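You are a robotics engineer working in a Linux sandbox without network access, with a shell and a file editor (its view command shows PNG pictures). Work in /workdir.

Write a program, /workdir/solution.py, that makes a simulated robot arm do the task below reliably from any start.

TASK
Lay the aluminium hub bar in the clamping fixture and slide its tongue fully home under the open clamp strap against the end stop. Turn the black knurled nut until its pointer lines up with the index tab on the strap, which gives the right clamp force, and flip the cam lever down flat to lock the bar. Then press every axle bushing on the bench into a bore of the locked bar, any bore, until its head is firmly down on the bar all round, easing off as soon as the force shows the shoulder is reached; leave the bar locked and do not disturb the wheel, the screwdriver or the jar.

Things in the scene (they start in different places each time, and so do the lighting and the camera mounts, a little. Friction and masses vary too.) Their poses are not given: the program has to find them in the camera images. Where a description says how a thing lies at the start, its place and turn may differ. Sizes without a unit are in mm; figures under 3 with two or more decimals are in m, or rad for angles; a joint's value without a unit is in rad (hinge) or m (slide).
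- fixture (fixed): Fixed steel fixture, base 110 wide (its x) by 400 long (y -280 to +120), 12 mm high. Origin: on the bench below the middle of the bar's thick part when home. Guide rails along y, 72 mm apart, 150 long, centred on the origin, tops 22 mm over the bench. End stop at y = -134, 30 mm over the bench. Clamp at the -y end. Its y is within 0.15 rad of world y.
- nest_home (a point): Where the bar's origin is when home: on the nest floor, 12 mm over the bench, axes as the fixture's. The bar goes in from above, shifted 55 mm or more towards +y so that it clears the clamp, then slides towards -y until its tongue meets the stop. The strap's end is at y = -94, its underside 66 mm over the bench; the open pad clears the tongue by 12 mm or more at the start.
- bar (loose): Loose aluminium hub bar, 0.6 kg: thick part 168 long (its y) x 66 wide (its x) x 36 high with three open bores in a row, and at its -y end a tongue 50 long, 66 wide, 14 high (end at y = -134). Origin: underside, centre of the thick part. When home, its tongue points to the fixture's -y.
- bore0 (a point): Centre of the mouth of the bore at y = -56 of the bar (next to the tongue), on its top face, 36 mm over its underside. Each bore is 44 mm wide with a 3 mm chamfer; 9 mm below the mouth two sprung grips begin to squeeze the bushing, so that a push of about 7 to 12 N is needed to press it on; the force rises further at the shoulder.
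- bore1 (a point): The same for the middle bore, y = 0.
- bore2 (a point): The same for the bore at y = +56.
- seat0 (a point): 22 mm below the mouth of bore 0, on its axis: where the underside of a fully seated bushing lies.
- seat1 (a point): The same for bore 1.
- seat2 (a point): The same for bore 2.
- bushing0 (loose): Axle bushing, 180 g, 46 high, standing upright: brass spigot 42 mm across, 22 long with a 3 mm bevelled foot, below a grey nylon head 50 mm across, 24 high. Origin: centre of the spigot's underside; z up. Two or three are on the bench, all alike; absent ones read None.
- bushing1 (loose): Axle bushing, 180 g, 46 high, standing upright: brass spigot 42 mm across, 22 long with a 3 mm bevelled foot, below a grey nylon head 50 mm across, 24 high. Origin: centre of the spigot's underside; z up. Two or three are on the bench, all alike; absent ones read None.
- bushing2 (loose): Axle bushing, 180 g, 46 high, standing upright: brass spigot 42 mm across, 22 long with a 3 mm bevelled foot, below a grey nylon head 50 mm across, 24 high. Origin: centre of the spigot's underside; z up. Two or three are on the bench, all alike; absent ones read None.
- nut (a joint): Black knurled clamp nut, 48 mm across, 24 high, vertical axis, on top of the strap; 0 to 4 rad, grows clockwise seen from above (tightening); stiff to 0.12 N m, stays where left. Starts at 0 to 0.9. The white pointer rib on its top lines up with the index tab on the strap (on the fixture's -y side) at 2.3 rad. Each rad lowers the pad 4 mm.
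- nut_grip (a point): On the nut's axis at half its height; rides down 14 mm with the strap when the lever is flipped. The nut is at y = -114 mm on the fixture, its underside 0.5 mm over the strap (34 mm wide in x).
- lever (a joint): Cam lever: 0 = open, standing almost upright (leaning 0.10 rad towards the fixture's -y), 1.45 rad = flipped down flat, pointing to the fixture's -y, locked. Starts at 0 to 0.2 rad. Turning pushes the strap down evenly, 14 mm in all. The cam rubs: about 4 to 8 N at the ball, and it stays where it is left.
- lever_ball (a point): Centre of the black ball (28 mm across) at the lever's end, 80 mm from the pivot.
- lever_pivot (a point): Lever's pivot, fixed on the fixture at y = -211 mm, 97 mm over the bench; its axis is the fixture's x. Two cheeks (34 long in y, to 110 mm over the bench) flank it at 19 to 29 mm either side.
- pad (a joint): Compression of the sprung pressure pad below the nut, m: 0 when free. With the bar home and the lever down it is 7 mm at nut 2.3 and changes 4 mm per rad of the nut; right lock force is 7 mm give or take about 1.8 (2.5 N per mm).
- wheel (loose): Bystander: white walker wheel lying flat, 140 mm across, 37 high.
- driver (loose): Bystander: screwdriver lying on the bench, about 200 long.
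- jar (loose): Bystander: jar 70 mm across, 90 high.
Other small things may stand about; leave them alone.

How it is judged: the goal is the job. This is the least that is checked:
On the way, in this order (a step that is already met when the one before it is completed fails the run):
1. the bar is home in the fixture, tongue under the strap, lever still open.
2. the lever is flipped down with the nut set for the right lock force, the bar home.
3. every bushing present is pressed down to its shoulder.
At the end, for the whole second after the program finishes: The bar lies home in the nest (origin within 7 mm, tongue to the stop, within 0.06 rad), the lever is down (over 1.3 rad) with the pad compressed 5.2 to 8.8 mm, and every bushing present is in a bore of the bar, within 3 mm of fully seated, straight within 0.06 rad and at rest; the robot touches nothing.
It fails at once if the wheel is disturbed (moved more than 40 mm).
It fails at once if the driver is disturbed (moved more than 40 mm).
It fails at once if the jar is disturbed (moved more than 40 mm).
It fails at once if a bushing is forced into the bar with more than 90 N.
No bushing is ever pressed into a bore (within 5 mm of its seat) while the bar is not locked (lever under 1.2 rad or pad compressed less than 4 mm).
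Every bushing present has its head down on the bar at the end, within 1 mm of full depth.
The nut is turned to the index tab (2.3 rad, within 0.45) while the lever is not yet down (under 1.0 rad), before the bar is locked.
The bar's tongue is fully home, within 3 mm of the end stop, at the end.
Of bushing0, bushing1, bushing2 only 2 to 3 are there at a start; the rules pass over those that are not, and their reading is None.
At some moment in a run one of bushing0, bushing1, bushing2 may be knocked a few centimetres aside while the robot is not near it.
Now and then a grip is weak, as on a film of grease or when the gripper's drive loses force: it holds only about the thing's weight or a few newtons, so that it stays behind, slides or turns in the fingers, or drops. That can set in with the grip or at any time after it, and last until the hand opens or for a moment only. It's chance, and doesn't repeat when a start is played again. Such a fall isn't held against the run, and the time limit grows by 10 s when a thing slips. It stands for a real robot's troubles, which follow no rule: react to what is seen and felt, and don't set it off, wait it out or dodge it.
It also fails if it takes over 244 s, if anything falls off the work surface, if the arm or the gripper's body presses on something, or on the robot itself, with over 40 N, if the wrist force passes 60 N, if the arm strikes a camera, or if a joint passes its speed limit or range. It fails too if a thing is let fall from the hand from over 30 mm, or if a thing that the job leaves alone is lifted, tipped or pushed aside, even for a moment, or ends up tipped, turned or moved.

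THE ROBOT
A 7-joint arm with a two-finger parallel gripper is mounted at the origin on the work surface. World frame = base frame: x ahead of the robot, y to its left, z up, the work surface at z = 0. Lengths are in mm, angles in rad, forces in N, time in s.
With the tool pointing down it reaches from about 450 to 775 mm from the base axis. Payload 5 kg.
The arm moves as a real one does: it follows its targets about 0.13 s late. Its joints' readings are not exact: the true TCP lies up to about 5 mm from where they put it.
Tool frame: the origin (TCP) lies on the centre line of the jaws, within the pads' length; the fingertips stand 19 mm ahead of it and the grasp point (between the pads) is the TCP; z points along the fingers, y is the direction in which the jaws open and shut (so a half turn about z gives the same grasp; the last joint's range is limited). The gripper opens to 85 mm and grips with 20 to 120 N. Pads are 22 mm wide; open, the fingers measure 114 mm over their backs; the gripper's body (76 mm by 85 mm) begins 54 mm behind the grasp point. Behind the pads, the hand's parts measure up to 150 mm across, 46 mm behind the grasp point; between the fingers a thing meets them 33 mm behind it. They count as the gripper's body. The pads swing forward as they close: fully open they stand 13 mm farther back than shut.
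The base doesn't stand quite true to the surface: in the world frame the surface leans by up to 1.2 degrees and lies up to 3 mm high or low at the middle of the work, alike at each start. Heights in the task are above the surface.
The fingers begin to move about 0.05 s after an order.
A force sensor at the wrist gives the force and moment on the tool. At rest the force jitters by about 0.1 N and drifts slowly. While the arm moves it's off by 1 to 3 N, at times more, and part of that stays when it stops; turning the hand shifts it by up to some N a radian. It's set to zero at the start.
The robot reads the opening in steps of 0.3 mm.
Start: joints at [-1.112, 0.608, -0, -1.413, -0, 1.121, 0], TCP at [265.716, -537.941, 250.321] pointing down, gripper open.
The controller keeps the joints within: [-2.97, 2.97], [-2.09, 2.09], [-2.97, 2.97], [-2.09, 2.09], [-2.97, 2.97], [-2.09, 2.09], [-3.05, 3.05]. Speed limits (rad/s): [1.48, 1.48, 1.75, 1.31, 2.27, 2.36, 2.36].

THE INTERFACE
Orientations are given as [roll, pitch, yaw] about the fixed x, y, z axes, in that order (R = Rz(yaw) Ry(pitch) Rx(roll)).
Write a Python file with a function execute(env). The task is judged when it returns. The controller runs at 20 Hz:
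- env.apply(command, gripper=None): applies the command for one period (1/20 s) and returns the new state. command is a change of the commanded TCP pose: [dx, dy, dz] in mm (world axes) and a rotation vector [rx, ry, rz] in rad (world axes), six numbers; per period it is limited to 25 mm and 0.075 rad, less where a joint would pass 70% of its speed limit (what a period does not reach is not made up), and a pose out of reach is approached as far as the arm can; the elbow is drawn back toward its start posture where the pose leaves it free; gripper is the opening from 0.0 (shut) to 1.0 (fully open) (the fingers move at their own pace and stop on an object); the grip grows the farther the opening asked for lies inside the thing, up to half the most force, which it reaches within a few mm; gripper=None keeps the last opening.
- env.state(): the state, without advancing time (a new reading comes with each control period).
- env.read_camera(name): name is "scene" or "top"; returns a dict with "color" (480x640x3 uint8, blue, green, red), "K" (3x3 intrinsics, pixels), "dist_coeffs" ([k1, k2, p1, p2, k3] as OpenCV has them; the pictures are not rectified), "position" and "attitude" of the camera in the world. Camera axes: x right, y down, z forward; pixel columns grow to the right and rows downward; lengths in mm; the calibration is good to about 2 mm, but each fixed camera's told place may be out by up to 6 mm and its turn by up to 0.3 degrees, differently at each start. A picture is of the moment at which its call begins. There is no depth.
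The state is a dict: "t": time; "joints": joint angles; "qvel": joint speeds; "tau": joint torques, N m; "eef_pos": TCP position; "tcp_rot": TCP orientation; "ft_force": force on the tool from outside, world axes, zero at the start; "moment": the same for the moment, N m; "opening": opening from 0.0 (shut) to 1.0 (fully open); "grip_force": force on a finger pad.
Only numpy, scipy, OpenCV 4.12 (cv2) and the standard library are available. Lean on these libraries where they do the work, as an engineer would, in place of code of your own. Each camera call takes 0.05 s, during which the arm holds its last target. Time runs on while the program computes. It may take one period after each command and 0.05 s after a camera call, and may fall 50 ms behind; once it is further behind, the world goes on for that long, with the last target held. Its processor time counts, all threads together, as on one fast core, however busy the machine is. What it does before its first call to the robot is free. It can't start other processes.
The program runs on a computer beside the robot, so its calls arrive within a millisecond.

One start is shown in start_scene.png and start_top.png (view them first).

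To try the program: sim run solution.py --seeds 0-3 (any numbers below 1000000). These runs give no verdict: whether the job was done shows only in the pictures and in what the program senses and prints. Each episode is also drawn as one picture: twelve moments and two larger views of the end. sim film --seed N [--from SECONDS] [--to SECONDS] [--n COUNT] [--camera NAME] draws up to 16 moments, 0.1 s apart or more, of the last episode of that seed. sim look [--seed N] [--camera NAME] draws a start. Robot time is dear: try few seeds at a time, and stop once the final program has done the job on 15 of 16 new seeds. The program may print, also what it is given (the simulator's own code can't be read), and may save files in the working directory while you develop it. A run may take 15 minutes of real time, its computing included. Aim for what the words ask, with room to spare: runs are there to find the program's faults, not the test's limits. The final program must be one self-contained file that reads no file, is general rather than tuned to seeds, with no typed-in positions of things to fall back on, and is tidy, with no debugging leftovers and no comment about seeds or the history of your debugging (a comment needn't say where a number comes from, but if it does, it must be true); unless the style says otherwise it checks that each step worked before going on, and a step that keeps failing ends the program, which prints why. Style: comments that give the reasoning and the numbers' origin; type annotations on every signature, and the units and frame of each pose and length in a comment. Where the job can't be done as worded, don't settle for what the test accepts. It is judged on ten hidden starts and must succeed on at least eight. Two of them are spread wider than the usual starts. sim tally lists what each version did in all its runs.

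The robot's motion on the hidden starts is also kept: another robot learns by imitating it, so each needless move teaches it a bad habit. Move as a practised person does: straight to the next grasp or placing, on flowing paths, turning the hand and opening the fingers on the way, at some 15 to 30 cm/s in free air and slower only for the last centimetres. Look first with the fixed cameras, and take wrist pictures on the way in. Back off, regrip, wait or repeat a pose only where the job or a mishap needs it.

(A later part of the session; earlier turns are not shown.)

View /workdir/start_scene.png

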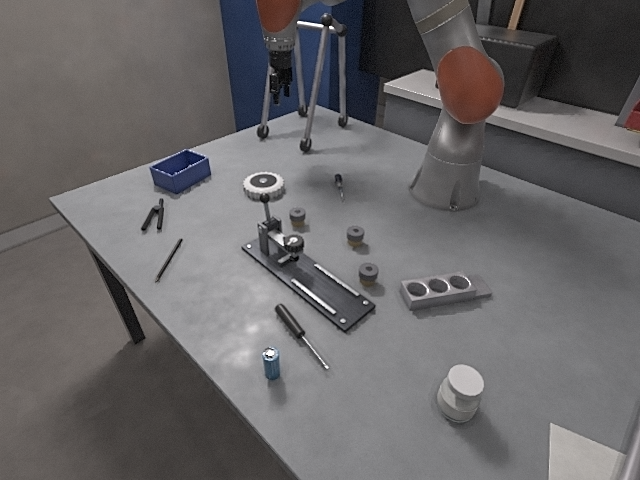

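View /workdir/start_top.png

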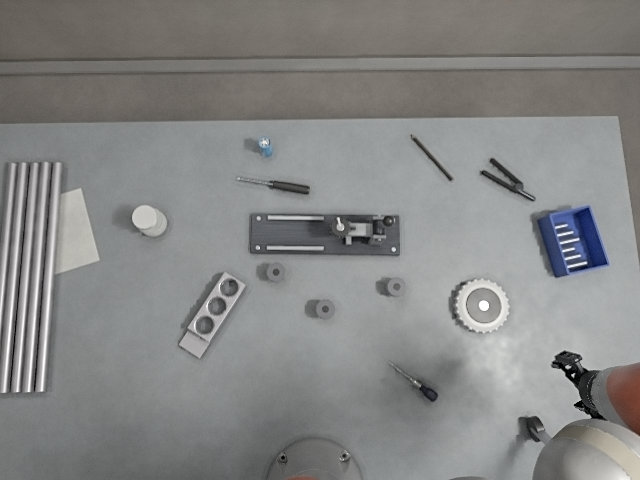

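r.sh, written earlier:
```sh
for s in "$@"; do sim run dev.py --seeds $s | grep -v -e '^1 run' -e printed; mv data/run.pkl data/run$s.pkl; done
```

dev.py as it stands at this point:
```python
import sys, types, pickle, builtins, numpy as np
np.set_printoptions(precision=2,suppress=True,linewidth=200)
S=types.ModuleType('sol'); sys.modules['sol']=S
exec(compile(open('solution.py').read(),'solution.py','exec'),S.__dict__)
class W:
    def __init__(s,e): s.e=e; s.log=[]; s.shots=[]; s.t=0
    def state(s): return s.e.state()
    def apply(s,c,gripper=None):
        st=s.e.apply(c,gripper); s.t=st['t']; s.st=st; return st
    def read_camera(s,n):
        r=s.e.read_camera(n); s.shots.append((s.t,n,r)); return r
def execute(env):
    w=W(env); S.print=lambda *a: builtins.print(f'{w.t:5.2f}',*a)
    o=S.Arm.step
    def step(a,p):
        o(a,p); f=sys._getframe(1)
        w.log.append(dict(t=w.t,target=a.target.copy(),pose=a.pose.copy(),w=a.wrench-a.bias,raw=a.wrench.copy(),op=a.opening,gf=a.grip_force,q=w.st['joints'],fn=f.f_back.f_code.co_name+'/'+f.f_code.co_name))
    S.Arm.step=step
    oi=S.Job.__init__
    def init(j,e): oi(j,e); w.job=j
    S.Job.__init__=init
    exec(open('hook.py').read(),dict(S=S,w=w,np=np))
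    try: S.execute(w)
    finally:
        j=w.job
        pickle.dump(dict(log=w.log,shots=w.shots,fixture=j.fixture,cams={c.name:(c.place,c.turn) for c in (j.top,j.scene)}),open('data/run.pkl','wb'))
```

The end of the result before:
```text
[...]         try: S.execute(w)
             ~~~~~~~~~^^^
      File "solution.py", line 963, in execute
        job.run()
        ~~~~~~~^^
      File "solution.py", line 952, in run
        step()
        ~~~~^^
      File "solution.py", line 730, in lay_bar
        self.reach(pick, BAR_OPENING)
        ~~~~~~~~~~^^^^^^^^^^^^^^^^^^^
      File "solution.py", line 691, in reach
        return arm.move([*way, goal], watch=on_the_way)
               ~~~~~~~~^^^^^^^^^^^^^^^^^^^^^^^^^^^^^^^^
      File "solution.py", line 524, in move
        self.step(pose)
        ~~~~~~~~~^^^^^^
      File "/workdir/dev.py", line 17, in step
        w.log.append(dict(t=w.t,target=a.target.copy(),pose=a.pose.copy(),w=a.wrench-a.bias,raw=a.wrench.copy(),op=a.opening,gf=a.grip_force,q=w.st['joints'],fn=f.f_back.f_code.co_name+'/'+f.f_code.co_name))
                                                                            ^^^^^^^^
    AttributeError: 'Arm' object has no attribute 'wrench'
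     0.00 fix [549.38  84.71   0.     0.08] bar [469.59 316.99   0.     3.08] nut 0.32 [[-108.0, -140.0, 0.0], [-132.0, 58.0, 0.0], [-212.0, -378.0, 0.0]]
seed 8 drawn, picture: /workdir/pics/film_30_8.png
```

```bash
cd /workdir; sed -i "s/w=a.wrench-a.bias,raw=a.wrench.copy()/w=np.r_[a.force[:3],w.st['moment']]/; s/o(a,p); f=/o(a,p); a.grip_force=w.st['grip_force']; f=/" dev.py
sed -i 's/| grep -v -e .^1 run. -e printed/| grep -v -e "^1 run" -e printed | sed "s|peaks.*limit): ||"/' r.sh; sh r.sh 0 | tee o.txt; grep -q Traceback o.txt || sh r.sh 1 5 6 7 8
```

```text
seed 0: ran (38.48 s, 0.28 s of it while the program computed)
  {'wrist_N': 26.24, 'joint_speed': 0.63}
     0.00 fix [716.64  39.25   0.    -0.15] bar [479.89 338.81   0.     4.15] nut 0.24 [[-235.0, -134.0, 0.0], [-183.0, -57.0, 0.0]]
     5.18 lay bar: it slipped out of the fingers
     5.93 bar seen [-278.25  261.22    0.     -1.99] 0.75
     5.93 RECOVERED [-278.25  261.22    0.     -1.99] [[-235.0, -134.0, 0.0], [-183.0, -57.0, 0.0]]
    10.58 feel True [ 0.22 48.06 45.06] gf 88
    10.58 lay bar: the bar did not come down flat on the nest's floor
    11.43 bar seen [ 0.81 65.06 12.   -0.  ] 0.75
    11.43 RECOVERED [ 0.81 65.06 12.   -0.  ] [[-235.0, -134.0, 0.0], [-183.0, -57.0, 0.0]]
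    14.48 feel True [  0.13 -17.43  40.81] gf 68
    19.53 bar seen [ 0.79  1.13 12.   -0.  ] 0.76
    21.58 feel True [   0.76 -282.82  130.48] nut 2.34
    27.83 press False [  0.43 -55.91   1.21] gf 64
    30.73 press True [ -0.19 -56.11  -0.27] gf 14
    36.48 press True [-0.02 -0.09 -0.33] gf 64
    37.18 done: bar locked, 2 bushings seated
seed 0 drawn, picture: /workdir/pics/film_31_0.png
seed 1: ran (33.52 s, 0.27 s of it while the program computed)
  {'wrist_N': 26.57, 'joint_speed': 0.56}
     0.00 fix [527.67 168.39   0.     0.13] bar [389.62 421.68   0.     1.75] nut 0.84 [[-113.0, -107.0, 0.0], [-65.0, -368.0, 0.0]]
     8.07 feel True [-0.05 47.96 42.31] gf 71
     8.07 lay bar: the bar did not come down flat on the nest's floor
     8.92 bar seen [ 0.01 65.5  12.    0.  ] 0.78
     8.92 RECOVERED [ 0.01 65.5  12.    0.  ] [[-113.0, -107.0, 0.0], [-65.0, -368.0, 0.0]]
    11.97 feel True [  0.22 -17.37  40.81] gf 68
    16.22 bar seen [ 0.35  0.92 12.   -0.  ] 0.76
    18.22 feel True [   0.69 -282.87  130.32] nut 2.32
    24.17 press True [  0.45 -55.91   0.88] gf 65
    27.87 feel False [-112.1  -106.93   44.68] gf 0
    31.52 press True [0.56 0.11 0.86] gf 65
    32.22 done: bar locked, 2 bushings seated
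seed 1 drawn, picture: /workdir/pics/film_32_1.png
seed 5: ran (38.82 s, 0.27 s of it while the program computed)
  {'wrist_N': 27.8, 'joint_speed': 0.61}
     0.00 fix [582.57 191.86   0.    -0.07] bar [390.97 410.53   0.     1.51] nut 0.30 [[-152.0, -146.0, 0.0], [-132.0, -268.0, 0.0]]
     5.42 lay bar: it slipped out of the fingers
     6.17 bar seen [-203.99  192.26    0.      1.52] 0.60
     6.17 RECOVERED [-203.99  192.26    0.      1.52] [[-152.0, -146.0, 0.0], [-132.0, -268.0, 0.0]]
    10.12 feel True [-0.41 47.92 45.95] gf 67
    10.12 lay bar: the bar did not come down flat on the nest's floor
    10.97 bar seen [-0.78 66.31 12.    0.03] 0.72
    10.97 RECOVERED [-0.78 66.31 12.    0.03] [[-152.0, -146.0, 0.0], [-132.0, -268.0, 0.0]]
    14.02 feel True [  0.21 -17.11  40.82] gf 68
    18.97 bar seen [ 0.91  1.24 12.   -0.01] 0.71
    20.97 feel True [   0.69 -282.71  130.39] nut 2.22
    26.57 press True [  0.29 -55.81   0.89] gf 65
    30.42 feel False [-151.16 -145.34   45.23] gf 0
    34.07 press False [0.44 0.23 1.41] gf 64
    36.97 press True [-0.19 -0.13 -0.27] gf 15
    37.52 done: bar locked, 2 bushings seated
seed 5 drawn, picture: /workdir/pics/film_33_5.png
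seed 6: ran (37.7 s, 0.35 s of it while the program computed)
  {'wrist_N': 28.52, 'joint_speed': 0.62}
     0.00 fix [678.77 -24.35   0.    -0.04] bar [418.92 431.43   0.     1.23] nut 0.44 [[-149.0, 47.0, 0.0], [-252.0, -301.0, 0.0], [-216.0, 6.0, 0.0]]
     9.20 feel True [ 0.26 48.01 39.41] gf 73
    10.80 feel True [ -0.26 -18.54  39.93] gf 68
    15.55 bar seen [-0.74  1.2  12.    0.  ] 0.77
    17.55 feel True [   0.31 -282.71  130.06] nut 2.30
    24.10 press True [ -0.05 -56.12   0.39] gf 64
    24.25 MOVED [13.14 59.24] r 479.0
    29.75 press True [ 0.05 -0.07  0.21] gf 65
    35.70 press True [ 0.16 56.    0.41] gf 64
    36.40 done: bar locked, 3 bushings seated
seed 6 drawn, picture: /workdir/pics/film_34_6.png
seed 7: ran (37.88 s, 0.33 s of it while the program computed)
  {'wrist_N': 28.67, 'joint_speed': 0.59}
     0.00 fix [627.49 116.77   0.    -0.08] bar [500.39 364.26   0.     4.08] nut 0.18 [[-113.0, -189.0, 0.0], [-234.0, 94.0, 0.0], [-108.0, -425.0, 0.0]]
     8.62 feel True [ 0.4  48.16 40.05] gf 73
    10.28 feel True [ -0.23 -19.04  40.75] gf 68
    15.38 bar seen [-0.77  0.73 12.   -0.  ] 0.66
    17.32 feel True [   0.28 -282.76  130.36] nut 2.30
    23.62 press True [ -0.1  -56.04   0.4 ] gf 64
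    29.43 press True [ 0.04 -0.03  0.35] gf 65
    29.57 MOVED [-47.2  -23.31] r 410.0
    35.88 press True [ 0.21 56.06  0.37] gf 64
    36.58 done: bar locked, 3 bushings seated
seed 7 drawn, picture: /workdir/pics/film_35_7.png
seed 8: ran (41.2 s, 0.35 s of it while the program computed)
  {'wrist_N': 28.91, 'joint_speed': 0.54}
     0.00 fix [549.38  84.71   0.     0.08] bar [469.59 316.99   0.     3.08] nut 0.32 [[-108.0, -140.0, 0.0], [-132.0, 58.0, 0.0], [-212.0, -378.0, 0.0]]
     8.95 feel True [ 0.41 48.04 39.17] gf 74
    10.20 feel True [ -0.21 -15.2   39.92] gf 68
    15.15 bar seen [-0.59  1.24 12.   -0.  ] 0.82
    17.10 feel True [   0.27 -283.01  130.46] nut 2.32
    17.10 MOVED [ 4.51 70.77] r 458.0
    19.80 fit bushing: it slipped out of the fingers
    20.50 RECOVERED [ 0.  0. 12.  0.] [[-212.0, -378.0, 0.0], [-97.0, -70.0, 0.0], [-132.0, 58.0, 0.0]]
    25.90 press True [  0.1  -55.79   0.43] gf 64
    31.00 press True [-0.24  1.21  0.37] gf 65
    36.60 press False [-0.2  56.03 -2.21] gf 34
    39.35 press True [ 0.48 56.07 -0.23] gf 13
    39.90 done: bar locked, 3 bushings seated
seed 8 drawn, picture: /workdir/pics/film_36_8.png
```

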